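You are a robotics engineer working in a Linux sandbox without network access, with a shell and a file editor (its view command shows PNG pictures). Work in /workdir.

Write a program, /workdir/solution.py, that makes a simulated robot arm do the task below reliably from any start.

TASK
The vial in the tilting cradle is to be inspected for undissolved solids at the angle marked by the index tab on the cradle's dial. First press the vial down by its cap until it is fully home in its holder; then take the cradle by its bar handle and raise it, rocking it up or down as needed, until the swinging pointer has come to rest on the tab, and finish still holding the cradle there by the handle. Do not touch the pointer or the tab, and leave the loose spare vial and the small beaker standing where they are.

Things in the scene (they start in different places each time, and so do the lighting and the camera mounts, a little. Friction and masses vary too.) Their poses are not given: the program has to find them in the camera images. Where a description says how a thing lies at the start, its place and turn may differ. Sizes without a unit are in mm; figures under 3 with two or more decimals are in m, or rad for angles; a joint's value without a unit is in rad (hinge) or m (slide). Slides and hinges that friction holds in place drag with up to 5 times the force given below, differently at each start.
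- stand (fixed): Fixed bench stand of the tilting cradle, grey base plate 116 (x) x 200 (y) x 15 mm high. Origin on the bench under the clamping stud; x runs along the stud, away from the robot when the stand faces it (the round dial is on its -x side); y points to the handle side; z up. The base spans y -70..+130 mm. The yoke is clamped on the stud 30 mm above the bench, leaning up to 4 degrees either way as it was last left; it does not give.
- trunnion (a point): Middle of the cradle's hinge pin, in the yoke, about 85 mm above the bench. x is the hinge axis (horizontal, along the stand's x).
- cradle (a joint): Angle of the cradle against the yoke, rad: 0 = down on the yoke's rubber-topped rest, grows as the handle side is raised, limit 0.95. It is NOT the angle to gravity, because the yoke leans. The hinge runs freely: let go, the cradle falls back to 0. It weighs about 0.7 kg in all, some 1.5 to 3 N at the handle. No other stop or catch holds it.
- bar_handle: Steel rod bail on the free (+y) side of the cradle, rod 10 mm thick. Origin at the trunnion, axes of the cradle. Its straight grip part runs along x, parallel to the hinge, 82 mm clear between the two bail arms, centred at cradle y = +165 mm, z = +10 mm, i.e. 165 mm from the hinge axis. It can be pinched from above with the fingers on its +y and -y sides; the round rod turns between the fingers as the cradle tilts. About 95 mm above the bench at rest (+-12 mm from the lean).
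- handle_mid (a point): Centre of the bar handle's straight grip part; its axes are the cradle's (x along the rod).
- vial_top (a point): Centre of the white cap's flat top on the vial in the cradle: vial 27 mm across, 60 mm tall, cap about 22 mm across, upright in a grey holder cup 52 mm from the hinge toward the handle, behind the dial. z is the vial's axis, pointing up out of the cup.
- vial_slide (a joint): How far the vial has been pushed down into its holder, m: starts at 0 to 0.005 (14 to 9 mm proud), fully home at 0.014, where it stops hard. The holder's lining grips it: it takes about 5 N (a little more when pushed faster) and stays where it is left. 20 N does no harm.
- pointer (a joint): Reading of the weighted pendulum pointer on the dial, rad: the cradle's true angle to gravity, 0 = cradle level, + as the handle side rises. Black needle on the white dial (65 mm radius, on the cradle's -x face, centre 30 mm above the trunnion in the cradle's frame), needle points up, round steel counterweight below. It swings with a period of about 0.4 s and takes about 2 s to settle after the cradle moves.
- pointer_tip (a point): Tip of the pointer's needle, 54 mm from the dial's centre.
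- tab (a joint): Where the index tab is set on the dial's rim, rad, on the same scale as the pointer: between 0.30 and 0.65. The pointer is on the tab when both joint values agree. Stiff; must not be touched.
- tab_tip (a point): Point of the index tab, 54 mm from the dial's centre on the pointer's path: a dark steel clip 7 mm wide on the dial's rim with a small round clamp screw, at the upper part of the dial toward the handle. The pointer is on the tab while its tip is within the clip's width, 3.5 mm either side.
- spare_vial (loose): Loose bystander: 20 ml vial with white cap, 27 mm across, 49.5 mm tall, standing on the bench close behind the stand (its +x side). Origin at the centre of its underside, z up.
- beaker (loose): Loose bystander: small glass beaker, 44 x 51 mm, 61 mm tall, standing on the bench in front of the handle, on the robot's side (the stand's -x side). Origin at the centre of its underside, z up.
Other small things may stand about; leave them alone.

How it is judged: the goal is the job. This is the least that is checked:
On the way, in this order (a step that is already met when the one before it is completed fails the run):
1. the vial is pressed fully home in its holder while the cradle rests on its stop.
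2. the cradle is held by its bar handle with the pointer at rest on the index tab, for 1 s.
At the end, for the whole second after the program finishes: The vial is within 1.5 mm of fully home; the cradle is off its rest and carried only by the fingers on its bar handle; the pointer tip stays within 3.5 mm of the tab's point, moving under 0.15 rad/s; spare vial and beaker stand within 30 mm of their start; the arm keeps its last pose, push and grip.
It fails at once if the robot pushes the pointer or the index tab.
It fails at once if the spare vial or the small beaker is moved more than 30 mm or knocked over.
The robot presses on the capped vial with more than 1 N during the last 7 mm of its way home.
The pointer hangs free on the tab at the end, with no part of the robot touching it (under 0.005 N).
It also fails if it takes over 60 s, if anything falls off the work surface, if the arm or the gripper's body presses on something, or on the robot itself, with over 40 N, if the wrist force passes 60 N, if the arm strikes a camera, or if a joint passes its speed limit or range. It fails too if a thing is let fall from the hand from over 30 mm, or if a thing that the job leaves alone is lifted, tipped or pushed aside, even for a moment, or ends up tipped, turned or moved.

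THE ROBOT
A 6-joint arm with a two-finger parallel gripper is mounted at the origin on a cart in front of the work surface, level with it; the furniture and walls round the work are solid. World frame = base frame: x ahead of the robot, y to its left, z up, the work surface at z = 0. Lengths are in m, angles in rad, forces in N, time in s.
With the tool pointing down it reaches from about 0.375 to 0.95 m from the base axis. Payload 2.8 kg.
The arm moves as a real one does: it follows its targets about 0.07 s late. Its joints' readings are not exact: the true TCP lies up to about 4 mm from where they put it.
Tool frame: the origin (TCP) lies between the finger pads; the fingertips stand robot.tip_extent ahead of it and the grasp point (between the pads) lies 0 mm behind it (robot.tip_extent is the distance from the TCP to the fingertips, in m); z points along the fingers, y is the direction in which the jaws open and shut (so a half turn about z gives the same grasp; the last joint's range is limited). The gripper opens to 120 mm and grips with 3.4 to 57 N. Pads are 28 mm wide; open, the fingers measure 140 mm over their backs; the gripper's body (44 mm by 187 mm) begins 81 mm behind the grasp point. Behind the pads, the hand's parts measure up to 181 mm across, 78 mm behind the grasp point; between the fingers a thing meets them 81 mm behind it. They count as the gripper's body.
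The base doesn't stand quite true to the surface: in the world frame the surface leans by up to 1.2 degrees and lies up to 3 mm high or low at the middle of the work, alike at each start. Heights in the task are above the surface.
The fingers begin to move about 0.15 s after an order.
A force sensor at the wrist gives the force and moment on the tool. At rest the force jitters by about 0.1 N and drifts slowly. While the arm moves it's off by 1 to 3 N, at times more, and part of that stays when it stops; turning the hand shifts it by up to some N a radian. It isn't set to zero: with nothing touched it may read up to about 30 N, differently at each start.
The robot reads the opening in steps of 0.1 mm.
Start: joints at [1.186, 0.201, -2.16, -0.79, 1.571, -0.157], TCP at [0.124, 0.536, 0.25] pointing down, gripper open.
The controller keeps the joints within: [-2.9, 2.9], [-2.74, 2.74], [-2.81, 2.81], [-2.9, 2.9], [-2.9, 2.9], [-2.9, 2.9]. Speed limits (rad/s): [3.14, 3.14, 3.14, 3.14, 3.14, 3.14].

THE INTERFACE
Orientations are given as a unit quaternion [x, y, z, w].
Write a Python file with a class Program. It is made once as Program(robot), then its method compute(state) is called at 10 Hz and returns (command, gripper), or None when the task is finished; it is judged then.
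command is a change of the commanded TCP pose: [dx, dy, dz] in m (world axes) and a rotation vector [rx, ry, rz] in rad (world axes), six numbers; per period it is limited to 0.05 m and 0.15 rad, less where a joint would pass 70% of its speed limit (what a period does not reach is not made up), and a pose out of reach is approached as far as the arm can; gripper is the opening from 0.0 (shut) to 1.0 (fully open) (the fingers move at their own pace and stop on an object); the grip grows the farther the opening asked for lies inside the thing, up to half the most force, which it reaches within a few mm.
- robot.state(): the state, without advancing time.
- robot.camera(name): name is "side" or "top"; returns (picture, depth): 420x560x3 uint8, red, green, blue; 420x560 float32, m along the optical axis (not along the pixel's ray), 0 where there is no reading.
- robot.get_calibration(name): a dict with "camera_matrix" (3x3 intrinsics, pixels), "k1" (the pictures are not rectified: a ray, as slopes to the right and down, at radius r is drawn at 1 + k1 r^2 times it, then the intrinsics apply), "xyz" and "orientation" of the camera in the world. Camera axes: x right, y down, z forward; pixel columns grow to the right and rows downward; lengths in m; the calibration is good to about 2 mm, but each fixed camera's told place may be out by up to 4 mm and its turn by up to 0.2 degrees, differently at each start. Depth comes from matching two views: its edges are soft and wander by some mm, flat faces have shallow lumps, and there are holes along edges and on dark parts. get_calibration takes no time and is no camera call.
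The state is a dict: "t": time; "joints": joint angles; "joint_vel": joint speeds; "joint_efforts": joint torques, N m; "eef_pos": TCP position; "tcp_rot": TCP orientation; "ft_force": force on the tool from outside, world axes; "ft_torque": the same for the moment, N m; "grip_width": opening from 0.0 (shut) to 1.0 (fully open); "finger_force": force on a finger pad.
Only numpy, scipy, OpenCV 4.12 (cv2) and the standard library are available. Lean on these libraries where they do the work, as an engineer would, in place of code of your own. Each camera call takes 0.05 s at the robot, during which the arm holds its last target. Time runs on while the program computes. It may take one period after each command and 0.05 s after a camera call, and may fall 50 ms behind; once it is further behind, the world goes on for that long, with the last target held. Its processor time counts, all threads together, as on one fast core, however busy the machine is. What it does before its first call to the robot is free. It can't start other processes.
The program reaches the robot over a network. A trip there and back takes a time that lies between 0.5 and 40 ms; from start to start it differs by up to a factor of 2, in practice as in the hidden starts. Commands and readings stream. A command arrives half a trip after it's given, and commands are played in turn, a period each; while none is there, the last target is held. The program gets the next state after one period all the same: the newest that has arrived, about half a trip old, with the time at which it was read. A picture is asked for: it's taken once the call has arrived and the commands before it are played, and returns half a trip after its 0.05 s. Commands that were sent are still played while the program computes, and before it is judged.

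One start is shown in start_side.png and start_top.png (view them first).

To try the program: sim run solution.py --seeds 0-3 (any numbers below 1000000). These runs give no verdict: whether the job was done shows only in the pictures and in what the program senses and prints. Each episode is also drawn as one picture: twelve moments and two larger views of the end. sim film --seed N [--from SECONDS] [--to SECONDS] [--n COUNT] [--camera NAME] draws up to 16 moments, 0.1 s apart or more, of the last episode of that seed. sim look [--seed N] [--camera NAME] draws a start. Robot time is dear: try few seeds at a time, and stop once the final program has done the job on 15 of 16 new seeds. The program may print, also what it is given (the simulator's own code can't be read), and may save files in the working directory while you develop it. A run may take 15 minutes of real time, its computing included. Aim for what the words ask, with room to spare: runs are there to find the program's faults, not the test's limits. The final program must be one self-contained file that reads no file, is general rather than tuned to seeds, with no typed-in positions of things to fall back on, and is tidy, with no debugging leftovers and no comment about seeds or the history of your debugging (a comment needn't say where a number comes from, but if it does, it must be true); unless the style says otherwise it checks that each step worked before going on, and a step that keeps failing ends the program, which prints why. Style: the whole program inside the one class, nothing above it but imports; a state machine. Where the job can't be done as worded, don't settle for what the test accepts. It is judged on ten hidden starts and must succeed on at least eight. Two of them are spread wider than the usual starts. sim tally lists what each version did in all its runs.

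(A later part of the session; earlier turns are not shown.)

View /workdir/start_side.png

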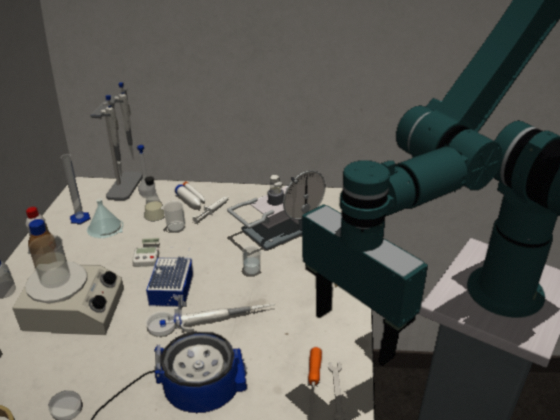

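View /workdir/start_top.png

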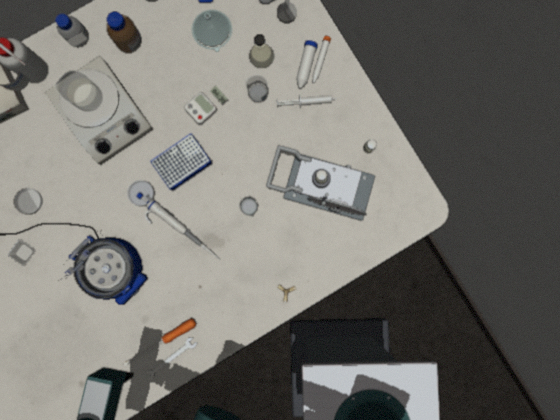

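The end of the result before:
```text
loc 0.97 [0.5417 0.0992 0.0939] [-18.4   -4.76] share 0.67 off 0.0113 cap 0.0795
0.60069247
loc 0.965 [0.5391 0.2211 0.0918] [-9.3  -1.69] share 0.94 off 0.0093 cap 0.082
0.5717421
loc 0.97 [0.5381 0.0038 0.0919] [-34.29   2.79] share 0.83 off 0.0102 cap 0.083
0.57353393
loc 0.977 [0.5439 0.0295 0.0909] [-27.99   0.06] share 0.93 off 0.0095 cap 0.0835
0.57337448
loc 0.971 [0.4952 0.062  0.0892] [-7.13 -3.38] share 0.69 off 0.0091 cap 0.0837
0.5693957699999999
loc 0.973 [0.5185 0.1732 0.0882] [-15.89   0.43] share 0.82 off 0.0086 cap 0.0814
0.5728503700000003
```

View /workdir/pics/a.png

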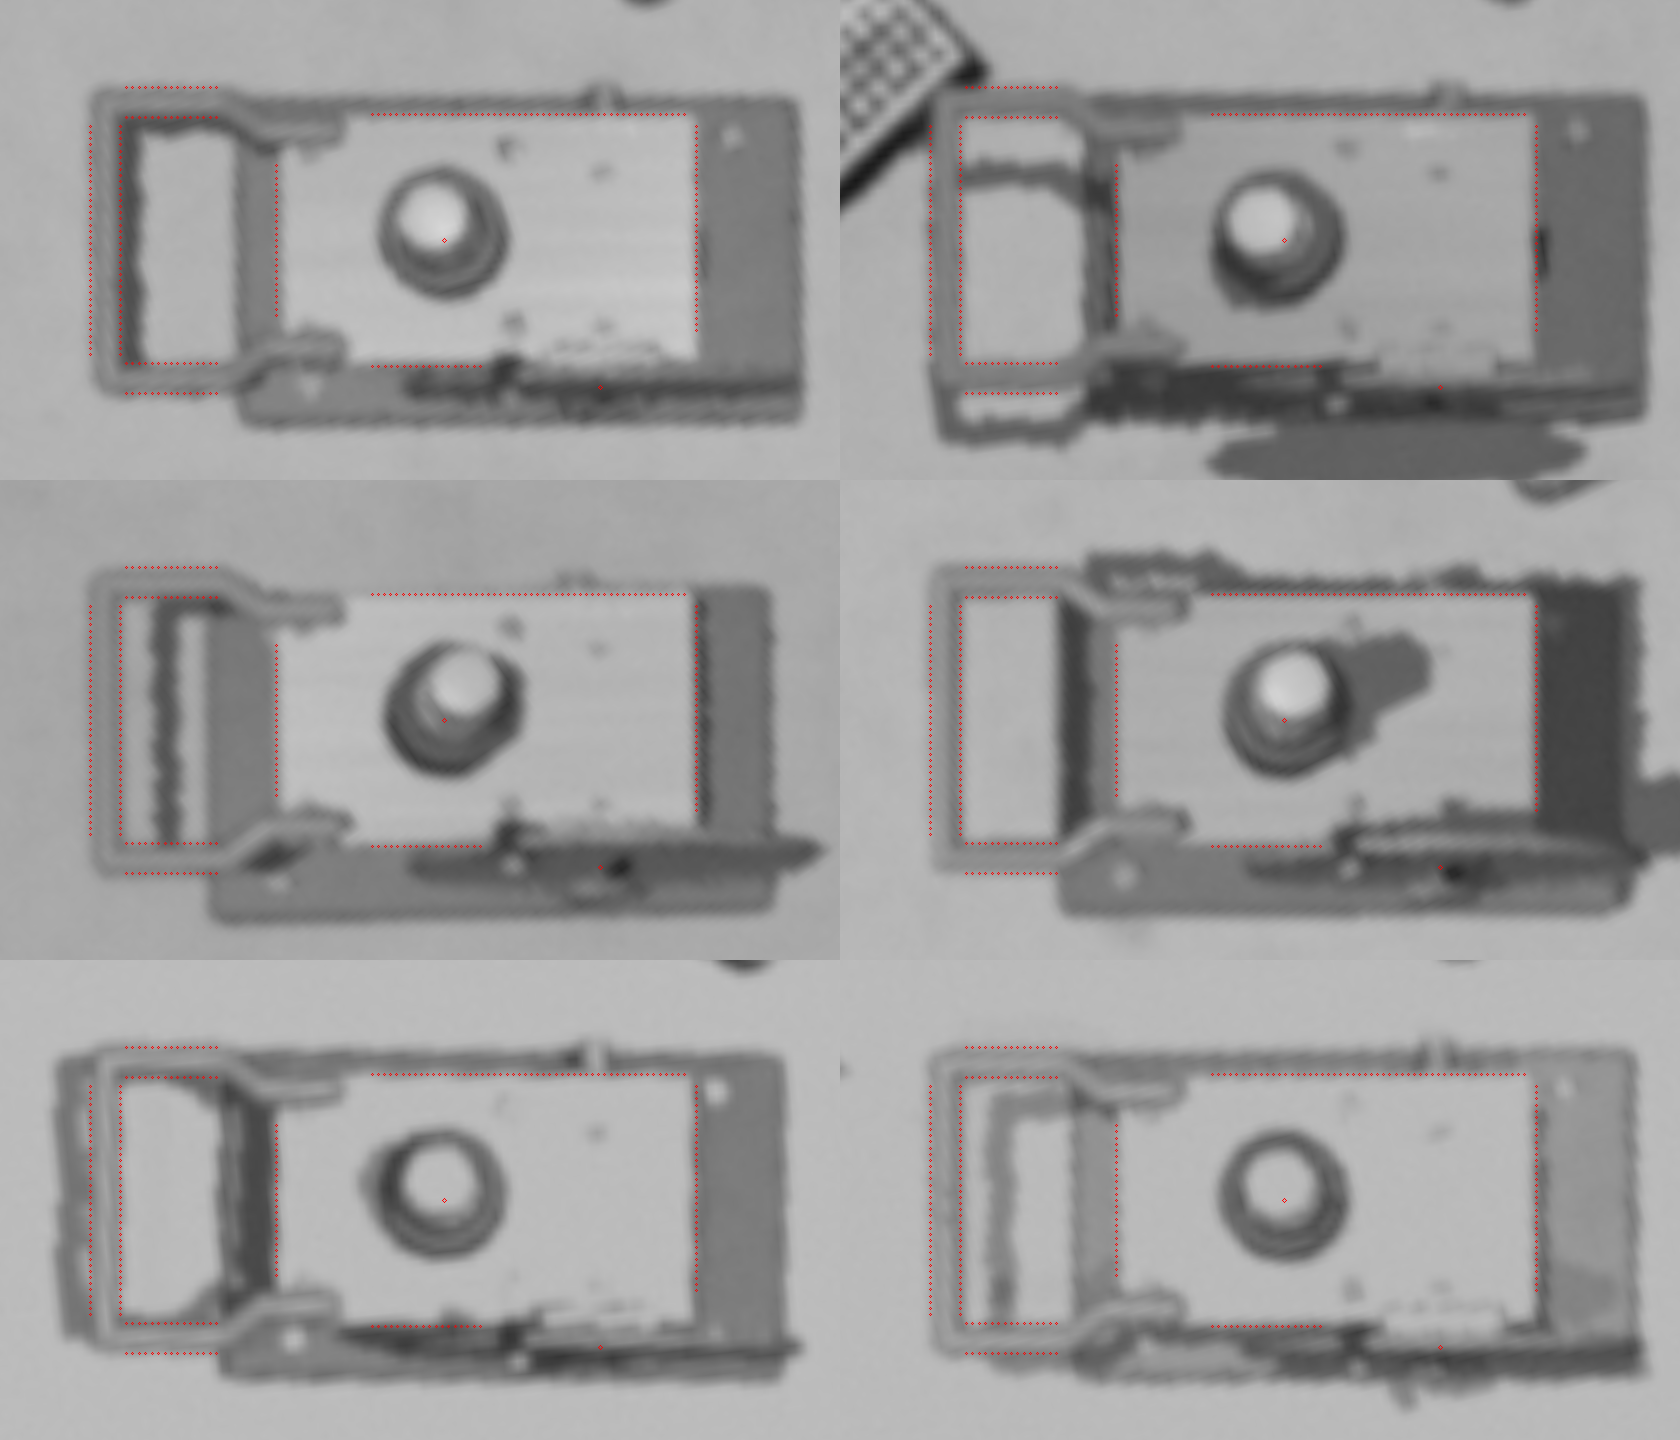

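```bash
cd /workdir; cat > exp_tail.py <<'E'

import pickle,time
class Program(Base):
    def __init__(self, robot):
        self.robot=robot; self.cal={n:robot.get_calibration(n) for n in ('top','side')}
        self.g=self.run(); self.grip=1.0; self.d={n+'_cal':c for n,c in self.cal.items()}
    def compute(self, st):
        self.st=st
        if st['t']==0 or not hasattr(self,'pos'):
            self.pos=st['eef_pos'].copy(); self.rot=Rotation.from_quat(st['tcp_rot']); self.sp,self.sr=self.pos.copy(),self.rot
        try: next(self.g)
        except StopIteration:
            pickle.dump(self.d,open('/workdir/data/e_%d.pkl'%time.time_ns(),'wb')); return None
        c=np.r_[self.pos-self.sp,(self.rot*self.sr.inv()).as_rotvec()]; self.sp,self.sr=self.pos.copy(),self.rot
        return c,self.grip
    def move(self,p,r=None,v=.2):
        p0,r0=self.pos.copy(),self.rot; w=((r or r0)*r0.inv()).as_rotvec()
        n=int(max(np.linalg.norm(p-p0)/v,np.linalg.norm(w)/.6,.3)*15)
        for i in range(1,n+1):
            s=(1-np.cos(np.pi*i/n))/2; self.pos=p0+s*(p-p0); self.rot=Rotation.from_rotvec(s*w)*r0; yield
    def wait(self,n):
        for _ in range(n): yield
    def log(self,tag):
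        s=self.st; print(tag,round(s['t'],2),'cmd',((self.pos-self.hinge)@self.axes*1000).round(1),'act',((s['eef_pos']-self.hinge)@self.axes*1000).round(2),'F',((s['ft_force']-self.f0)@self.axes).round(1),round(s['grip_width']*120,1),round(s['finger_force'],1))
    def snap(self,k,names):
        for n in names: self.d[k+n]=[self.robot.camera(n) for _ in range(4)]
    def run(self):
        self.snap('',['top'])
        self.locate_cradle(*self.shoot('top',4)); A=self.axes
        self.d.update(hinge=self.hinge,yaw=self.yaw,lean=self.lean,level=self.level)
        down=Rotation.from_matrix(A@np.diag([1,-1,-1])); self.grip=0
        yield from self.move(self.to_world(np.array([0,.052,.20])),down)
        yield from self.wait(4); self.snap('',['side']); yield
        yield from self.move(self.to_world(np.array([0,.052,self.cap_z+.011+.010])),v=.12)
        yield from self.wait(4); self.f0=self.st['ft_force']
        for i in range(50):
            self.log('p')
            if (self.st['ft_force']-self.f0)@A[:,2]>28: break
            self.pos=self.pos-A[:,2]*.0008; yield
        for i in range(3): yield; self.log('h')
        yield from self.move(self.to_world(np.array([0,.052,.125])),v=.1)
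        down=Rotation.from_matrix(self.frame(self.yaw,0)@np.diag([1,-1,-1]))
        yield from self.move(self.to_world(np.array([0,.165,.125])),down)
        yield from self.move(self.to_world(np.array([0,.165,.035])),v=.12)
        yield from self.wait(4); self.f0=self.st['ft_force']
        for i in range(30):
            self.log('t')
            if (self.st['ft_force']-self.f0)@A[:,2]>3: break
            self.pos=self.pos-A[:,2]*.0008; yield
        z=((self.st['eef_pos']-self.hinge)@A)[2]; dz=((self.pos-self.st['eef_pos'])@A)[2]
        yield from self.move(self.pos+[0,0,.006]); self.grip=.35; yield from self.wait(8)
        yield from self.move(self.to_world(np.array([0,.165,z-.016])),v=.06)
        yield from self.wait(3); self.f0=self.st['ft_force']
        self.grip=22/120; yield from self.wait(4)
        for i in range(18):
            self.grip=max(self.grip-1/120,0); self.pos=self.pos+A[:,1]*((self.st['ft_force']-self.f0)@A[:,1])*.00003; yield; self.log('g')
        off=self.pos-self.to_world(self.HANDLE)
        for i in range(1,31):
            a=self.lean+(.47-self.lean)*(1-np.cos(np.pi*i/30))/2
            self.pos=self.to_world(self.HANDLE,a)+off; yield
            if i%2==0:self.log('r')
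        yield from self.wait(20); self.log('e'); self.snap('end',['side','top'])
E
cat base.py exp_tail.py > exp.py; sim run exp.py --seeds 0-2; ls pics
```

```text
seed 0: ran (27.72 s, 0.2 s of it while the program computed)
  peaks (forces smoothed over 0.04 s; joint_speed as a share of its limit): {'wrist_N': 41.88, 'joint_speed': 0.16}
  printed:
    loc 0.97 [0.5381 0.0038 0.0919] [-34.29   2.79] share 0.83 off 0.0102 cap 0.083
    p 8.22 cmd [ -0.  52. 104.] act [-1.000e-02  5.341e+01  1.050e+02] F [0. 0. 0.] 0.5 0.0
    p 8.32 cmd [  0.   52.  103.2] act [ -0.38  53.24 104.73] F [0.  0.1 0.1] 0.5 0.0
    p 8.42 cmd [  0.   52.  102.4] act [ -0.23  53.4  104.86] F [-0.  -0.   0.3] 0.5 0.0
    p 8.52 cmd [  0.   52.  101.6] act [ -0.2   53.38 103.86] F [-0.3 -0.  -0.5] 0.5 0.0
    p 8.62 cmd [  0.   52.  100.8] act [1.0000e-02 5.3440e+01 1.0307e+02] F [ 0.6 -0.5 -0.1] 0.5 0.0
    p 8.72 cmd [  0.  52. 100.] act [ -0.48  53.12 101.65] F [ 0.3 -0.  -0. ] 0.5 0.0
    p 8.82 cmd [ 0.  52.  99.2] act [ -0.31  53.19 100.96] F [-0.2  0.1 -0.6] 0.5 0.0
    p 8.92 cmd [ 0.  52.  98.4] act [ -0.29  53.19 100.13] F [-0.  -0.1 -0. ] 0.5 0.0
    p 9.02 cmd [ 0.  52.  97.6] act [-0.26 53.17 99.32] F [ 0.1 -0.1  0. ] 0.5 0.0
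    p 9.12 cmd [ 0.  52.  96.8] act [-0.22 53.14 98.52] F [ 0.1 -0.4 -0.2] 0.5 0.0
    p 9.22 cmd [ 0. 52. 96.] act [-0.22 53.17 97.74] F [ 0.4 -0.6 -0.1] 0.5 0.0
    p 9.32 cmd [ 0.  52.  95.2] act [-0.46 53.43 96.91] F [ 0.2  0.  -0.3] 0.5 0.0
    p 9.42 cmd [ 0.  52.  94.4] act [-0.46 53.46 96.12] F [ 0.2  0.1 -0.2] 0.5 0.0
    p 9.52 cmd [ 0.  52.  93.6] act [-0.43 53.44 95.33] F [ 0.2 -0.1 -0.4] 0.5 0.0
    p 9.62 cmd [ 0.  52.  92.8] act [-0.34 53.28 94.53] F [ 0.4  0.1 -0.1] 0.5 0.0
    p 9.72 cmd [ 0. 52. 92.] act [-0.32 53.26 93.73] F [ 0.1 -0.3 -0.3] 0.5 0.0
    p 9.82 cmd [ 0.  52.  91.2] act [-8.000e-02  5.337e+01  9.347e+01] F [-2.7 -1.8  4.8] 0.5 2.5
    p 9.92 cmd [ 0.  52.  90.4] act [-0.1  53.35 92.64] F [-2.7 -1.6  5. ] 0.5 2.5
    p 10.02 cmd [ 0.  52.  89.6] act [-0.1  53.33 91.72] F [-2.9 -1.7  4.9] 0.5 2.5
    p 10.12 cmd [ 0.  52.  88.8] act [-9.000e-02  5.332e+01  9.086e+01] F [-2.2 -1.1  4.9] 0.5 2.5
    p 10.22 cmd [ 0. 52. 88.] act [-0.1  53.31 90.03] F [-2.8 -1.4  4.9] 0.5 2.5
    p 10.32 cmd [ 0.  52.  87.2] act [-8.000e-02  5.330e+01  8.923e+01] F [-2.4 -1.5  4.9] 0.5 2.5
    p 10.42 cmd [ 0.  52.  86.4] act [-0.09 53.29 88.4 ] F [-2.8 -1.2  5.3] 0.5 2.5
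    p 10.52 cmd [ 0.  52.  85.6] act [-8.000e-02  5.328e+01  8.759e+01] F [-2.8 -1.   4.8] 0.5 2.5
    p 10.62 cmd [ 0.  52.  84.8] act [-8.000e-02  5.327e+01  8.678e+01] F [-2.6 -1.1  5.1] 0.5 2.5
    p 10.72 cmd [ 0. 52. 84.] act [-7.000e-02  5.327e+01  8.598e+01] F [-2.7 -1.   5.5] 0.5 2.5
    p 10.82 cmd [ 0.  52.  83.2] act [-6.000e-02  5.326e+01  8.518e+01] F [-2.9 -1.2  5. ] 0.5 2.5
    p 10.92 cmd [ 0.  52.  82.4] act [-6.000e-02  5.326e+01  8.438e+01] F [-2.7 -0.8  4.9] 0.5 2.5
    p 11.02 cmd [ 0.  52.  81.6] act [-4.000e-02  5.325e+01  8.357e+01] F [-2.7 -0.9  4.8] 0.5 2.5
    p 11.12 cmd [ 0.  52.  80.8] act [-5.000e-02  5.324e+01  8.275e+01] F [-3.1 -1.3  4.7] 0.5 2.5
    p 11.22 cmd [ 0. 52. 80.] act [ 0.2  53.37 82.51] F [-7.  -2.9 10.6] 0.5 5.8
    p 11.32 cmd [ 0.  52.  79.2] act [ 0.47 53.53 82.46] F [-10.2  -5.6  17.2] 0.5 8.8
    p 11.42 cmd [ 0.  52.  78.4] act [ 0.69 53.74 82.42] F [-13.   -8.2  23.2] 0.5 11.8
    p 11.52 cmd [ 0.  52.  77.6] act [ 0.95 53.9  82.38] F [-16.6 -10.   29.4] 0.5 14.9
    h 11.62 cmd [ 0.  52.  77.6] act [ 1.18 54.04 82.34] F [-19.8 -12.   34.9] 0.5 17.7
    h 11.72 cmd [ 0.  52.  77.6] act [ 1.17 54.04 82.34] F [-19.7 -12.   34.8] 0.5 17.6
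    h 11.82 cmd [ 0.  52.  77.6] act [ 1.17 54.05 82.34] F [-19.3 -11.9  34.5] 0.5 17.5
    t 14.82 cmd [  0. 165.  35.] act [-4.0000e-02  1.6634e+02  3.6020e+01] F [0. 0. 0.] 0.5 0.0
    t 14.92 cmd [  0.  165.   34.2] act [-4.0000e-02  1.6634e+02  3.6030e+01] F [ 0.4 -0.1 -0.2] 0.5 0.0
    t 15.02 cmd [  0.  165.   33.4] act [1.1000e-01 1.6648e+02 3.6110e+01] F [-0.  -0.3  0.1] 0.5 0.0
    t 15.12 cmd [  0.  165.   32.6] act [ -0.28 166.09  34.7 ] F [-0.1 -0.1 -0. ] 0.5 0.0
    t 15.22 cmd [  0.  165.   31.8] act [ -0.27 166.06  33.7 ] F [0.1 0.  0. ] 0.5 0.0
    t 15.32 cmd [  0. 165.  31.] act [ -0.28 166.02  32.77] F [ 0.2 -0.2  0. ] 0.5 0.0
    t 15.42 cmd [  0.  165.   30.2] act [ -0.23 166.01  31.93] F [-0.2 -0.5  0.2] 0.5 0.0
    t 15.52 cmd [  0.  165.   29.4] act [ -0.21 166.03  31.13] F [-0.1 -0.5  0.1] 0.5 0.0
    t 15.62 cmd [  0.  165.   28.6] act [-1.5000e-01  1.6601e+02  3.0330e+01] F [0.6 0.1 0.4] 0.5 0.0
    t 15.72 cmd [  0.  165.   27.8] act [-1.1000e-01  1.6601e+02  2.9530e+01] F [0.4 0.4 0.2] 0.5 0.0
    t 15.82 cmd [  0. 165.  27.] act [-8.0000e-02  1.6601e+02  2.8750e+01] F [0.1 0.  0.2] 0.5 0.0
    t 15.92 cmd [  0.  165.   26.2] act [ -0.38 166.34  27.95] F [-0.1  0.2 -0.2] 0.5 0.0
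    t 16.02 cmd [  0.  165.   25.4] act [ -0.37 166.38  27.18] F [-0.1 -0.   0.1] 0.5 0.0
    t 16.12 cmd [  0.  165.   24.6] act [ -0.37 166.37  26.37] F [0.1 0.2 0.1] 0.5 0.0
    t 16.22 cmd [  0.  165.   23.8] act [ -0.33 166.37  25.6 ] F [ 0.1 -0.1  0.2] 0.5 0.0
    t 16.32 cmd [  0. 165.  23.] act [ -0.29 166.37  24.81] F [-0.2 -0.   0.1] 0.5 0.0
    t 16.42 cmd [  0.  165.   22.2] act [ -0.27 166.36  24.02] F [ 0.2 -0.5  0.2] 0.5 0.0
    t 16.52 cmd [  0.  165.   21.4] act [ -0.17 166.4   23.37] F [-0.9 -0.3  2.1] 0.5 0.7
    t 16.62 cmd [  0.  165.   20.6] act [1.0000e-02 1.6659e+02 2.3200e+01] F [-3.8 -3.1  7.6] 0.5 3.6
    g 19.02 cmd [ -0.  165.    7.2] act [ -0.31 166.4    8.5 ] F [ 0.3 -0.1 -0.1] 22.1 0.0
    g 19.12 cmd [ -0.  165.    7.2] act [ -0.39 166.44   8.48] F [0.1 0.3 0.2] 21.7 0.0
    g 19.22 cmd [ -0.  165.    7.2] act [ -0.42 166.43   8.44] F [-0.   0.5 -0.1] 20.8 0.0
    g 19.32 cmd [ -0.  165.    7.2] act [ -0.35 166.47   8.51] F [ 0.1  0.3 -0.2] 19.8 0.0
    g 19.42 cmd [ -0.  165.    7.2] act [ -0.42 166.43   8.44] F [0.1 0.1 0. ] 18.8 0.0
    g 19.52 cmd [ -0.  165.1   7.2] act [ -0.39 166.45   8.47] F [0.  0.3 0.2] 17.8 0.0
    g 19.62 cmd [ -0.  165.1   7.2] act [ -0.61 166.2    7.82] F [-0.1  0.4 -0.1] 16.8 0.0
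    g 19.72 cmd [ -0.  165.1   7.2] act [ -0.54 166.3    7.86] F [-0.1  0.3  0.5] 15.8 0.0
    g 19.82 cmd [ -0.  165.1   7.2] act [ -0.63 166.25   7.75] F [ 0.  -0.1  0.3] 14.8 0.0
    g 19.92 cmd [ -0.  165.1   7.2] act [ -0.65 166.38   7.81] F [0.1 0.3 0.1] 13.8 0.0
    g 20.02 cmd [ -0.  165.1   7.2] act [ -0.65 166.38   7.81] F [-0.1  0.5 -0.1] 12.8 0.0
    g 20.12 cmd [ -0.  165.1   7.2] act [ -0.68 166.35   7.76] F [-0.3  0.3  0.2] 11.8 0.0
    g 20.22 cmd [ -0.  165.1   7.2] act [ -0.6  165.99   7.7 ] F [-1.3 -2.5  2.1] 10.8 1.1
    g 20.32 cmd [ -0.  165.    7.2] act [ -0.56 165.77   7.72] F [-2.2 -3.8  4.1] 9.9 13.9
    g 20.42 cmd [ -0.  164.9   7.2] act [ -0.56 165.77   7.73] F [-2.3 -4.   4.2] 9.7 28.4
    g 20.52 cmd [ -0.  164.8   7.2] act [ -0.56 165.75   7.71] F [-2.3 -4.   4. ] 9.7 28.4
    g 20.62 cmd [ -0.  164.7   7.2] act [ -0.55 165.75   7.71] F [-2.2 -3.8  3.8] 9.7 28.4
    g 20.72 cmd [  0.  164.6   7.2] act [ -0.56 165.76   7.72] F [-2.2 -3.9  4. ] 9.7 28.4
    r 20.92 cmd [  0.  164.5   8. ] act [ -0.56 165.76   7.72] F [-2.4 -4.3  4.1] 9.7 28.4
    r 21.12 cmd [ -0.  164.4  10.2] act [ -0.56 165.76   7.72] F [-2.3 -4.2  3.8] 9.7 28.4
    r 21.32 cmd [ -0.  164.   13.8] act [ -0.66 165.65   9.3 ] F [ 0.8 -1.8 -3.2] 9.7 28.4
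    r 21.52 cmd [  0.  163.5  18.7] act [ -0.65 165.11  15.8 ] F [ 1.1 -5.1 -4.2] 9.7 28.4
    r 21.72 cmd [  0.  162.6  24.5] act [ -0.66 164.36  21.86] F [ 2.2 -4.9 -5.2] 9.7 28.5
    r 21.92 cmd [ -0.  161.4  31. ] act [ -0.65 163.31  28.13] F [ 1.5 -5.  -4.2] 9.7 28.5
    r 22.12 cmd [ -0.  159.8  38. ] act [ -0.63 161.95  34.99] F [ 2.2 -5.  -5.2] 9.7 28.5
    r 22.32 cmd [  0.  157.8  45. ] act [ -0.6  160.24  42.11] F [ 1.8 -4.  -4.9] 9.7 28.5
    r 22.52 cmd [ -0.  155.6  51.8] act [ -0.59 158.23  49.14] F [ 1.8 -3.9 -5.2] 9.7 28.5
    r 22.72 cmd [  0.  153.3  58. ] act [ -0.55 155.98  55.88] F [ 2.5 -4.2 -5.4] 9.7 28.5
    r 22.92 cmd [ -0.  151.   63.4] act [ -0.5  153.67  62.07] F [ 1.9 -3.4 -4.9] 9.7 28.5
    r 23.12 cmd [  0.  149.   67.9] act [ -0.44 151.54  67.16] F [ 1.6 -2.7 -5.2] 9.7 28.5
    r 23.32 cmd [ -0.  147.4  71.1] act [ -0.41 149.78  71.03] F [ 2.  -2.1 -4.9] 9.7 28.5
    r 23.52 cmd [  0.  146.4  73.1] act [ -0.38 148.52  73.65] F [ 1.4 -1.3 -5. ] 9.7 28.5
    r 23.72 cmd [  0.  146.   73.8] act [ -0.37 147.89  74.94] F [ 1.8 -1.4 -4.5] 9.7 28.5
    e 25.72 cmd [  0.  146.   73.8] act [ -0.32 147.7   75.24] F [ 0.4  3.  -2.4] 9.7 28.5
seed 1: ran (26.29 s, 0.21 s of it while the program computed)
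  peaks (forces smoothed over 0.04 s; joint_speed as a share of its limit): {'wrist_N': 39.51, 'joint_speed': 0.13}
  printed:
    loc 0.965 [0.5391 0.2211 0.0918] [-9.3  -1.69] share 0.94 off 0.0093 cap 0.082
    p 6.89 cmd [  0.  52. 103.] act [  0.54  53.2  104.22] F [0. 0. 0.] 0.5 0.0
    p 6.99 cmd [  0.   52.  102.2] act [  0.56  53.22 104.27] F [0.3 0.5 0.1] 0.5 0.0
    p 7.09 cmd [ -0.   52.  101.4] act [  0.28  53.12 103.83] F [-0.   0.1  0.1] 0.5 0.0
    p 7.19 cmd [ -0.   52.  100.6] act [  0.21  53.07 102.72] F [-0.5  0.1 -0.1] 0.5 0.0
    p 7.29 cmd [-0.  52.  99.8] act [  0.21  53.08 101.75] F [ 0.  -0.4  0. ] 0.5 0.0
    p 7.39 cmd [-0. 52. 99.] act [  0.2   53.15 100.9 ] F [-0.2 -0.3  0. ] 0.5 0.0
    p 7.49 cmd [-0.  52.  98.2] act [  0.19  53.16 100.05] F [-0.2  0.   0.1] 0.5 0.0
    p 7.59 cmd [-0.  52.  97.4] act [ 0.19 53.18 99.24] F [-0.2 -0.  -0. ] 0.5 0.0
    p 7.69 cmd [-0.  52.  96.6] act [ 0.18 53.2  98.42] F [-0.  -0.2 -0.1] 0.5 0.0
    p 7.79 cmd [-0.  52.  95.8] act [ 0.16 53.23 97.62] F [-0.1 -0.2  0.3] 0.5 0.0
    p 7.89 cmd [-0. 52. 95.] act [ 0.2  53.16 96.82] F [ 0.   0.1 -0. ] 0.5 0.0
    p 7.99 cmd [-0.  52.  94.2] act [ 0.42 52.88 96.01] F [0.2 0.1 0.6] 0.5 0.0
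    p 8.09 cmd [-0.  52.  93.4] act [ 0.43 52.88 95.22] F [-0.   0.   0.4] 0.5 0.0
    p 8.19 cmd [-0.  52.  92.6] act [ 0.39 52.91 94.41] F [-0.1  0.5 -0. ] 0.5 0.0
    p 8.29 cmd [-0.  52.  91.8] act [ 0.37 52.93 93.6 ] F [-0.4  0.2  0.4] 0.5 0.0
    p 8.39 cmd [-0. 52. 91.] act [ 0.37 52.95 92.81] F [ 0.  -0.1  0.2] 0.5 0.0
    p 8.49 cmd [-0.  52.  90.2] act [ 0.35 52.96 92.01] F [ 0.2  0.3 -0.1] 0.5 0.0
    p 8.59 cmd [-0.  52.  89.4] act [ 0.56 53.11 91.69] F [-2.4 -1.2  4.4] 0.5 2.2
    p 8.69 cmd [-0.  52.  88.6] act [ 0.82 53.25 91.66] F [-6.  -3.5  9.8] 0.5 4.9
    p 8.79 cmd [-0.  52.  87.8] act [ 0.94 53.32 91.37] F [-7.4 -4.  12. ] 0.5 5.9
    p 8.89 cmd [-0. 52. 87.] act [ 0.93 53.32 90.6 ] F [-7.3 -4.6 12. ] 0.5 5.9
    p 8.99 cmd [-0.  52.  86.2] act [ 0.93 53.32 89.8 ] F [-7.4 -4.1 11.7] 0.5 5.9
    p 9.09 cmd [-0.  52.  85.4] act [ 0.93 53.33 88.99] F [-7.3 -4.5 11.7] 0.5 5.9
    p 9.19 cmd [-0.  52.  84.6] act [ 0.92 53.34 88.19] F [-7.  -4.5 12.2] 0.5 5.9
    p 9.29 cmd [-0.  52.  83.8] act [ 0.92 53.33 87.38] F [-7.4 -3.8 12. ] 0.5 5.9
    p 9.39 cmd [-0. 52. 83.] act [ 0.93 53.34 86.59] F [-7.4 -4.4 11.7] 0.5 5.9
    p 9.49 cmd [-0.  52.  82.2] act [ 0.91 53.34 85.77] F [-7.2 -4.3 11.7] 0.5 5.9
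    p 9.59 cmd [-0.  52.  81.4] act [ 0.91 53.35 84.97] F [-7.1 -4.4 12.1] 0.5 5.9
    p 9.69 cmd [-0.  52.  80.6] act [ 0.92 53.36 84.18] F [-6.7 -4.3 12.1] 0.5 5.9
    p 9.79 cmd [-0.  52.  79.8] act [ 0.9  53.36 83.36] F [-7.1 -4.9 12.3] 0.5 5.9
    p 9.89 cmd [-0. 52. 79.] act [ 0.9  53.36 82.56] F [-6.9 -4.9 11.9] 0.5 5.9
    p 9.99 cmd [-0.  52.  78.2] act [ 0.91 53.37 81.78] F [-7.8 -5.2 12.7] 0.5 6.9
    p 10.09 cmd [-0.  52.  77.4] act [ 1.21 53.54 81.75] F [-10.7  -7.   18.5] 0.5 9.2
    p 10.19 cmd [-0.  52.  76.6] act [ 1.45 53.66 81.7 ] F [-13.9  -8.6  23.4] 0.5 11.6
    p 10.29 cmd [-0.  52.  75.8] act [ 1.69 53.79 81.65] F [-16.7 -10.8  28.2] 0.5 14.1
    h 10.39 cmd [-0.  52.  75.8] act [ 1.88 53.9  81.63] F [-19.7 -12.2  32.1] 0.5 16.1
    h 10.49 cmd [-0.  52.  75.8] act [ 1.86 53.91 81.62] F [-19.7 -12.2  32. ] 0.5 16.1
    h 10.59 cmd [-0.  52.  75.8] act [ 1.88 53.91 81.64] F [-19.7 -12.2  32. ] 0.5 16.1
    t 13.59 cmd [  0. 165.  35.] act [  0.34 166.33  36.12] F [0. 0. 0.] 0.5 0.0
    t 13.69 cmd [  0.  165.   34.2] act [  0.37 166.31  36.13] F [-0.1  0.3 -0.2] 0.5 0.0
    t 13.79 cmd [  0.  165.   33.4] act [  0.55 166.44  36.19] F [-0.   0.3 -0.5] 0.5 0.0
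    t 13.89 cmd [ -0.  165.   32.6] act [  0.53 166.39  35.1 ] F [-0.  -0.  -0.6] 0.5 0.0
    t 13.99 cmd [ -0.  165.   31.8] act [-1.0000e-02  1.6605e+02  3.3520e+01] F [ 0.1  0.2 -0.3] 0.5 0.0
    t 14.09 cmd [ -0. 165.  31.] act [1.1000e-01 1.6612e+02 3.2770e+01] F [-0.3  0.2  0.2] 0.5 0.0
    t 14.19 cmd [ -0.  165.   30.2] act [1.3000e-01 1.6613e+02 3.1940e+01] F [0.  0.1 0.4] 0.5 0.0
    t 14.29 cmd [ -0.  165.   29.4] act [  0.19 166.17  31.18] F [-0.3  0.6  0.1] 0.5 0.0
    t 14.39 cmd [ -0.  165.   28.6] act [  0.23 166.21  30.41] F [-0.3  0.1 -0.2] 0.5 0.0
    t 14.49 cmd [ -0.  165.   27.8] act [  0.29 166.24  29.65] F [-0.4  0.3 -0.1] 0.5 0.0
    t 14.59 cmd [ -0. 165.  27.] act [  0.34 166.28  28.89] F [-0.2  0.4 -0.4] 0.5 0.0
    t 14.69 cmd [ -0.  165.   26.2] act [  0.39 166.3   28.14] F [-0.2  0.  -0.4] 0.5 0.0
    t 14.79 cmd [ -0.  165.   25.4] act [  0.29 166.24  27.3 ] F [ 0.1 -0.1 -0. ] 0.5 0.0
    t 14.89 cmd [ -0.  165.   24.6] act [-8.000e-02  1.660e+02  2.605e+01] F [-0.2  0.2 -0.5] 0.5 0.0
    t 14.99 cmd [ -0.  165.   23.8] act [7.0000e-02 1.6609e+02 2.5450e+01] F [-0.3  0.3  0. ] 0.5 0.0
    t 15.09 cmd [ -0. 165.  23.] act [7.000e-02 1.661e+02 2.464e+01] F [-0.3 -0.2  0.1] 0.5 0.0
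    t 15.19 cmd [ -0.  165.   22.2] act [1.2000e-01 1.6612e+02 2.3890e+01] F [-0.4 -0.2 -0.5] 0.5 0.0
    t 15.29 cmd [ -0.  165.   21.4] act [  0.28 166.2   23.68] F [-4.3 -3.4  6.3] 0.5 3.6
    g 17.69 cmd [ -0.  165.    7.7] act [  0.4  166.06   9.07] F [0.2 0.  0.1] 22.1 0.0
    g 17.79 cmd [ -0.  165.    7.7] act [  0.46 166.04   9.15] F [ 0.3 -0.1  0.5] 21.6 0.0
    g 17.89 cmd [ -0.  165.    7.7] act [  0.47 165.93   9.05] F [ 0.  -0.3  0.9] 20.7 0.0
    g 17.99 cmd [ -0.  165.    7.7] act [  0.22 165.77   8.4 ] F [-0.  -0.4  0.2] 19.7 0.0
    g 18.09 cmd [ -0.  165.    7.7] act [  0.31 165.86   8.45] F [ 0.4 -0.6  0.8] 18.7 0.0
    g 18.19 cmd [ -0.  165.    7.7] act [  0.23 165.8    8.32] F [ 0.1 -0.6  0.7] 17.7 0.0
    g 18.29 cmd [ -0.  164.9   7.7] act [  0.3  165.85   8.43] F [ 0.2 -0.6  0.5] 16.7 0.0
    g 18.39 cmd [  0.  164.9   7.7] act [  0.27 165.83   8.39] F [ 0.4 -0.6  0.3] 15.7 0.0
    g 18.49 cmd [  0.  164.9   7.7] act [  0.28 165.82   8.38] F [-0.1 -0.4  0.8] 14.7 0.0
    g 18.59 cmd [  0.  164.9   7.7] act [  0.29 165.84   8.42] F [-0.  -0.4  0.6] 13.7 0.0
    g 18.69 cmd [ -0.  164.9   7.7] act [  0.35 165.59   8.34] F [-0.1 -1.9  1.3] 12.7 0.7
    g 18.79 cmd [  0.  164.8   7.7] act [  0.44 165.17   8.23] F [-1.8 -4.1  2.9] 11.7 2.0
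    g 18.89 cmd [  0.  164.7   7.7] act [  0.54 164.73   8.11] F [-2.6 -6.7  4.5] 10.7 3.0
    g 18.99 cmd [  0.  164.5   7.7] act [  0.55 164.35   8.06] F [-1.9 -7.1  6.2] 9.8 12.2
    g 19.09 cmd [  0.  164.3   7.7] act [  0.53 164.33   8.06] F [-1.4 -6.9  5.9] 9.6 28.5
    g 19.19 cmd [  0.  164.1   7.7] act [  0.51 164.33   8.08] F [-0.5 -6.   5.4] 9.6 28.5
    g 19.29 cmd [  0.  163.9   7.7] act [  0.51 164.32   8.07] F [-0.3 -5.8  5. ] 9.6 28.5
    g 19.39 cmd [  0.  163.7   7.7] act [  0.49 164.33   8.07] F [ 0.3 -5.4  4.5] 9.6 28.5
    r 19.59 cmd [ -0.  163.7   8.6] act [  0.47 164.32   8.06] F [ 0.9 -5.2  4.3] 9.6 28.5
    r 19.79 cmd [  0.  163.5  11.2] act [  0.4  164.29   8.21] F [ 4.8 -1.6 -2.4] 9.6 28.5
    r 19.99 cmd [  0.  163.1  15.5] act [  0.4  163.91  13.17] F [ 3.7 -2.7 -3.2] 9.6 28.5
    r 20.19 cmd [  0.  162.3  21.3] act [  0.39 163.27  19.21] F [ 3.6 -2.9 -3.3] 9.6 28.5
    r 20.39 cmd [  0.  161.2  28.1] act [  0.38 162.3   25.92] F [ 4.6 -3.7 -3.7] 9.6 28.5
    r 20.59 cmd [ -0.  159.6  35.9] act [  0.37 160.91  33.37] F [ 4.3 -4.2 -3.8] 9.6 28.5
    r 20.79 cmd [  0.  157.4  44. ] act [  0.36 159.01  41.42] F [ 4.2 -3.  -3.6] 9.6 28.5
    r 20.99 cmd [ -0.  154.8  52.2] act [  0.36 156.63  49.75] F [ 4.6 -2.9 -4.6] 9.6 28.5
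    r 21.19 cmd [ -0.  151.8  60.1] act [  0.36 153.83  57.91] F [ 4.5 -2.5 -4.6] 9.6 28.5
    r 21.39 cmd [ -0.  148.6  67.4] act [  0.36 150.82  65.58] F [ 4.5 -2.9 -4.1] 9.6 28.5
    r 21.59 cmd [ -0.  145.5  73.6] act [  0.36 147.76  72.36] F [ 4.8 -2.8 -4. ] 9.6 28.5
    r 21.79 cmd [  0.  142.8  78.7] act [  0.38 144.91  78.09] F [ 5.1 -1.9 -4.2] 9.6 28.5
    r 21.99 cmd [ -0.  140.6  82.4] act [  0.39 142.53  82.51] F [ 5.  -2.3 -4.4] 9.6 28.5
    r 22.19 cmd [ -0.  139.2  84.7] act [  0.38 140.81  85.48] F [ 4.9 -1.9 -4.2] 9.6 28.5
    r 22.39 cmd [ -0.  138.8  85.5] act [  0.38 139.94  86.93] F [ 5.1 -2.  -4.1] 9.6 28.5
    e 24.39 cmd [ -0.  138.8  85.5] act [  0.39 139.85  87.13] F [ 4.7 -2.  -3.7] 9.6 28.5
seed 2: ran (26.58 s, 0.19 s of it while the program computed)
  peaks (forces smoothed over 0.04 s; joint_speed as a share of its limit): {'wrist_N': 40.95, 'joint_speed': 0.15}
  printed:
    loc 0.977 [0.5439 0.0295 0.0909] [-27.99   0.06] share 0.93 off 0.0095 cap 0.0835
    p 7.83 cmd [  0.   52.  104.5] act [4.0000e-02 5.3050e+01 1.0533e+02] F [0. 0. 0.] 0.5 0.0
    p 7.92 cmd [ -0.   52.  103.7] act [-3.0000e-02  5.3010e+01  1.0527e+02] F [0.2 0.1 0. ] 0.5 0.0
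    p 8.03 cmd [ -0.   52.  102.9] act [  0.23  53.15 105.59] F [ 0.3 -0.   0.5] 0.5 0.0
    p 8.12 cmd [ -0.   52.  102.1] act [  0.22  53.12 104.67] F [0.3 0.4 0.8] 0.5 0.0
    p 8.22 cmd [ -0.   52.  101.3] act [  0.    53.04 103.43] F [ 0.1 -0.2  0.1] 0.5 0.0
    p 8.32 cmd [ -0.   52.  100.5] act [  0.    53.07 102.5 ] F [0.1 0.2 0.1] 0.5 0.0
    p 8.43 cmd [-0.  52.  99.7] act [-2.0000e-02  5.3050e+01  1.0159e+02] F [0.7 0.1 0.4] 0.5 0.0
    p 8.53 cmd [-0.  52.  98.9] act [-1.0000e-02  5.3030e+01  1.0076e+02] F [ 0.6  0.2 -0. ] 0.5 0.0
    p 8.62 cmd [-0.  52.  98.1] act [-1.000e-02  5.303e+01  9.994e+01] F [ 0.4 -0.1  0.2] 0.5 0.0
    p 8.72 cmd [-0.  52.  97.3] act [-3.000e-02  5.304e+01  9.912e+01] F [ 0.6  0.2 -0.3] 0.5 0.0
    p 8.82 cmd [-0.  52.  96.5] act [-4.000e-02  5.305e+01  9.832e+01] F [ 0.6 -0.1  0.1] 0.5 0.0
    p 8.93 cmd [-0.  52.  95.7] act [-3.000e-02  5.305e+01  9.752e+01] F [ 0.1 -0.   0.4] 0.5 0.4
    p 9.03 cmd [-0.  52.  94.9] act [ 0.27 53.25 97.4 ] F [-3.  -1.9  5.4] 0.5 2.5
    p 9.12 cmd [-0.  52.  94.1] act [ 0.21 53.23 96.52] F [-2.2 -1.5  5.2] 0.5 2.6
    p 9.22 cmd [-0.  52.  93.3] act [ 0.21 53.24 95.66] F [-2.1 -1.4  4.6] 0.5 2.6
    p 9.32 cmd [-0.  52.  92.5] act [ 0.21 53.25 94.86] F [-2.2 -1.4  5.2] 0.5 2.6
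    p 9.43 cmd [-0.  52.  91.7] act [ 0.22 53.26 94.07] F [-2.6 -1.4  5.6] 0.5 2.6
    p 9.53 cmd [-0.  52.  90.9] act [ 0.21 53.27 93.26] F [-2.6 -1.9  5.2] 0.5 2.6
    p 9.62 cmd [-0.  52.  90.1] act [ 0.21 53.27 92.45] F [-2.7 -1.7  5.8] 0.5 2.6
    p 9.72 cmd [-0.  52.  89.3] act [ 0.22 53.28 91.66] F [-2.4 -1.5  5.2] 0.5 2.6
    p 9.82 cmd [-0.  52.  88.5] act [ 0.22 53.29 90.86] F [-2.4 -1.4  5.3] 0.5 2.6
    p 9.93 cmd [-0.  52.  87.7] act [ 0.21 53.3  90.05] F [-2.7 -1.7  5.2] 0.5 2.6
    p 10.03 cmd [-0.  52.  86.9] act [ 0.22 53.3  89.26] F [-2.9 -1.   5.6] 0.5 2.6
    p 10.12 cmd [-0.  52.  86.1] act [ 0.21 53.31 88.45] F [-2.4 -1.5  5.4] 0.5 2.6
    p 10.22 cmd [-0.  52.  85.3] act [ 0.22 53.32 87.66] F [-2.4 -1.4  5.2] 0.5 2.6
    p 10.32 cmd [-0.  52.  84.5] act [ 0.22 53.32 86.84] F [-2.2 -1.3  4.9] 0.5 2.6
    p 10.43 cmd [-0.  52.  83.7] act [ 0.22 53.33 86.04] F [-2.7 -1.4  5.3] 0.5 2.6
    p 10.53 cmd [-0.  52.  82.9] act [ 0.21 53.34 85.24] F [-2.7 -1.2  4.9] 0.5 2.6
    p 10.62 cmd [-0.  52.  82.1] act [ 0.21 53.35 84.43] F [-2.5 -1.1  5.3] 0.5 2.6
    p 10.72 cmd [-0.  52.  81.3] act [ 0.5  53.55 84.3 ] F [-6.2 -2.7 11.5] 0.5 5.7
    p 10.82 cmd [-0.  52.  80.5] act [ 0.75 53.68 84.23] F [-9.7 -5.2 17.6] 0.5 8.7
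    p 10.93 cmd [-0.  52.  79.7] act [ 1.02 53.79 84.19] F [-13.   -7.4  23.7] 0.5 11.6
    p 11.03 cmd [-0.  52.  78.9] act [ 1.27 53.94 84.14] F [-16.7  -9.1  29.6] 0.5 14.6
    h 11.12 cmd [-0.  52.  78.9] act [ 1.51 54.06 84.1 ] F [-19.7 -10.7  34.6] 0.5 17.1
    h 11.22 cmd [-0.  52.  78.9] act [ 1.51 54.05 84.1 ] F [-19.5 -10.7  34.3] 0.5 17.1
    h 11.32 cmd [-0.  52.  78.9] act [ 1.51 54.06 84.1 ] F [-19.8 -10.8  34.4] 0.5 17.0
    t 14.22 cmd [ -0. 165.  35.] act [-3.0000e-02  1.6648e+02  3.6100e+01] F [0. 0. 0.] 0.5 0.0
    t 14.32 cmd [ -0.  165.   34.2] act [-2.0000e-02  1.6647e+02  3.6120e+01] F [-0.1  0.5 -0.2] 0.5 0.0
    t 14.43 cmd [ -0.  165.   33.4] act [6.0000e-02 1.6653e+02 3.6140e+01] F [0.1 0.2 0.3] 0.5 0.0
    t 14.53 cmd [ -0.  165.   32.6] act [ -0.33 166.22  34.74] F [-0.6 -0.1 -0.5] 0.5 0.0
    t 14.62 cmd [ -0.  165.   31.8] act [ -0.34 166.27  33.78] F [-0.3  0.2  0.3] 0.5 0.0
    t 14.72 cmd [ -0. 165.  31.] act [ -0.34 166.26  32.86] F [-0.1  0.1  0.2] 0.5 0.0
    t 14.82 cmd [ -0.  165.   30.2] act [ -0.3  166.28  32.03] F [-0.3 -0.2 -0.1] 0.5 0.0
    t 14.93 cmd [ -0.  165.   29.4] act [ -0.29 166.31  31.22] F [-0.6 -0.1 -0.1] 0.5 0.0
    t 15.03 cmd [ -0.  165.   28.6] act [ -0.26 166.34  30.43] F [-0.5 -0.1 -0. ] 0.5 0.0
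    t 15.12 cmd [ -0.  165.   27.8] act [ -0.22 166.37  29.66] F [-0.5  0.2  0.3] 0.5 0.0
    t 15.22 cmd [ -0. 165.  27.] act [ -0.19 166.4   28.87] F [-0.1  0.1  0. ] 0.5 0.0
    t 15.32 cmd [ -0.  165.   26.2] act [-1.5000e-01  1.6643e+02  2.8110e+01] F [-0.4  0.4  0.4] 0.5 0.0
    t 15.43 cmd [ -0.  165.   25.4] act [-1.3000e-01  1.6646e+02  2.7330e+01] F [-0.   0.3  0.2] 0.5 0.0
    t 15.53 cmd [ -0.  165.   24.6] act [2.0000e-02 1.6656e+02 2.7090e+01] F [-3.2 -2.4  6.6] 0.5 3.4
    g 17.93 cmd [  0.  165.   11.1] act [-1.3000e-01  1.6653e+02  1.2550e+01] F [ 0.1 -0.   0.4] 22.1 0.0
    g 18.02 cmd [  0.  165.   11.1] act [-1.4000e-01  1.6651e+02  1.2520e+01] F [0.3 0.  0.5] 21.7 0.0
    g 18.12 cmd [  0.  165.   11.1] act [ -0.17 166.51  12.5 ] F [0.2 0.2 0.5] 20.8 0.0
    g 18.23 cmd [  0.  165.   11.1] act [-1.3000e-01  1.6654e+02  1.2550e+01] F [0.4 0.1 0.7] 19.8 0.0
    g 18.32 cmd [  0.  165.   11.1] act [-1.6000e-01  1.6651e+02  1.2510e+01] F [0.3 0.3 0.7] 18.8 0.0
    g 18.43 cmd [ -0.  165.   11.1] act [-1.2000e-01  1.6652e+02  1.2540e+01] F [-0.1  0.3  0.7] 17.8 0.0
    g 18.52 cmd [  0.  165.   11.1] act [6.0000e-02 1.6599e+02 1.1990e+01] F [ 0.1  0.6 -0.3] 16.8 0.0
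    g 18.62 cmd [  0.  165.1  11.1] act [1.0000e-01 1.6598e+02 1.1890e+01] F [0.6 0.2 0.5] 15.8 0.0
    g 18.73 cmd [  0.  165.1  11.1] act [2.0000e-02 1.6593e+02 1.1780e+01] F [0.2 0.4 0.4] 14.8 0.0
    g 18.82 cmd [  0.  165.1  11.1] act [8.0000e-02 1.6596e+02 1.1870e+01] F [0.4 0.3 0.4] 13.8 0.0
    g 18.93 cmd [  0.  165.1  11.1] act [6.0000e-02 1.6594e+02 1.1830e+01] F [0.3 0.2 0.1] 12.8 0.0
    g 19.02 cmd [  0.  165.1  11.1] act [6.0000e-02 1.6594e+02 1.1830e+01] F [-0.1  0.2  0.4] 11.8 0.2
    g 19.12 cmd [  0.  165.1  11.1] act [1.5000e-01 1.6552e+02 1.1750e+01] F [-0.4 -2.5  2.1] 10.8 1.1
    g 19.23 cmd [ -0.  165.   11.1] act [  0.2  165.21  11.71] F [-2.9 -4.4  5.2] 9.9 8.9
    g 19.32 cmd [ -0.  164.9  11.1] act [  0.22 165.17  11.73] F [-2.9 -4.4  4.6] 9.6 28.4
    g 19.43 cmd [ -0.  164.8  11.1] act [  0.2  165.19  11.73] F [-2.5 -4.5  4.4] 9.6 28.4
    g 19.52 cmd [ -0.  164.6  11.1] act [  0.21 165.18  11.72] F [-2.4 -4.3  4.7] 9.6 28.4
    g 19.62 cmd [  0.  164.5  11.1] act [  0.22 165.18  11.73] F [-2.7 -4.6  4.3] 9.6 28.4
    r 19.82 cmd [  0.  164.4  11.9] act [  0.2  165.18  11.72] F [-2.6 -4.4  4.6] 9.6 28.4
    r 20.02 cmd [  0.  164.3  14.4] act [  0.24 165.17  11.72] F [-3.3 -3.8  5.1] 9.6 28.4
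    r 20.23 cmd [  0.  163.9  18.5] act [1.4000e-01 1.6502e+02 1.3550e+01] F [-0.  -0.3 -2.9] 9.6 28.4
    r 20.43 cmd [ -0.  163.2  23.8] act [  0.18 164.29  20.71] F [-0.5 -2.7 -3.6] 9.6 28.4
    r 20.62 cmd [  0.  162.2  30.3] act [  0.19 163.26  27.82] F [-0.6 -3.1 -4.5] 9.6 28.5
    r 20.82 cmd [  0.  160.7  37.6] act [  0.2  161.92  35.03] F [-0.4 -4.2 -4.1] 9.6 28.5
    r 21.02 cmd [  0.  158.8  45.3] act [  0.2  160.13  42.61] F [ 0.4 -4.  -4.1] 9.6 28.5
    r 21.23 cmd [  0.  156.4  53. ] act [  0.19 157.93  50.39] F [ 0.2 -4.5 -5.6] 9.6 28.5
    r 21.43 cmd [  0.  153.8  60.5] act [  0.21 155.37  58.09] F [ 1.3 -4.6 -5.2] 9.6 28.5
    r 21.62 cmd [  0.  150.9  67.3] act [  0.22 152.59  65.3 ] F [ 1.  -4.6 -5.6] 9.6 28.5
    r 21.82 cmd [  0.  148.2  73.3] act [  0.23 149.8   71.72] F [ 2.6 -5.2 -6. ] 9.6 28.5
    r 22.02 cmd [  0.  145.8  78.1] act [  0.25 147.19  77.17] F [ 2.3 -5.3 -5.5] 9.6 28.5
    r 22.23 cmd [  0.  143.8  81.7] act [  0.27 145.01  81.41] F [ 2.4 -4.5 -6.2] 9.6 28.5
    r 22.43 cmd [  0.  142.6  83.9] act [  0.28 143.44  84.29] F [ 2.1 -5.  -6.2] 9.6 28.5
    r 22.62 cmd [  0.  142.2  84.6] act [  0.28 142.63  85.71] F [ 2.5 -4.8 -6.2] 9.6 28.5
    e 24.62 cmd [  0.  142.2  84.6] act [  0.28 142.53  85.88] F [ 2.4 -4.5 -5.8] 9.6 28.5
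seed 0 drawn, picture: /workdir/pics/film_9_0.png
seed 1 drawn, picture: /workdir/pics/film_9_1.png
seed 2 drawn, picture: /workdir/pics/film_9_2.png
3 run
a.png
b.png
film_9_0.png
film_9_1.png
film_9_2.png
```

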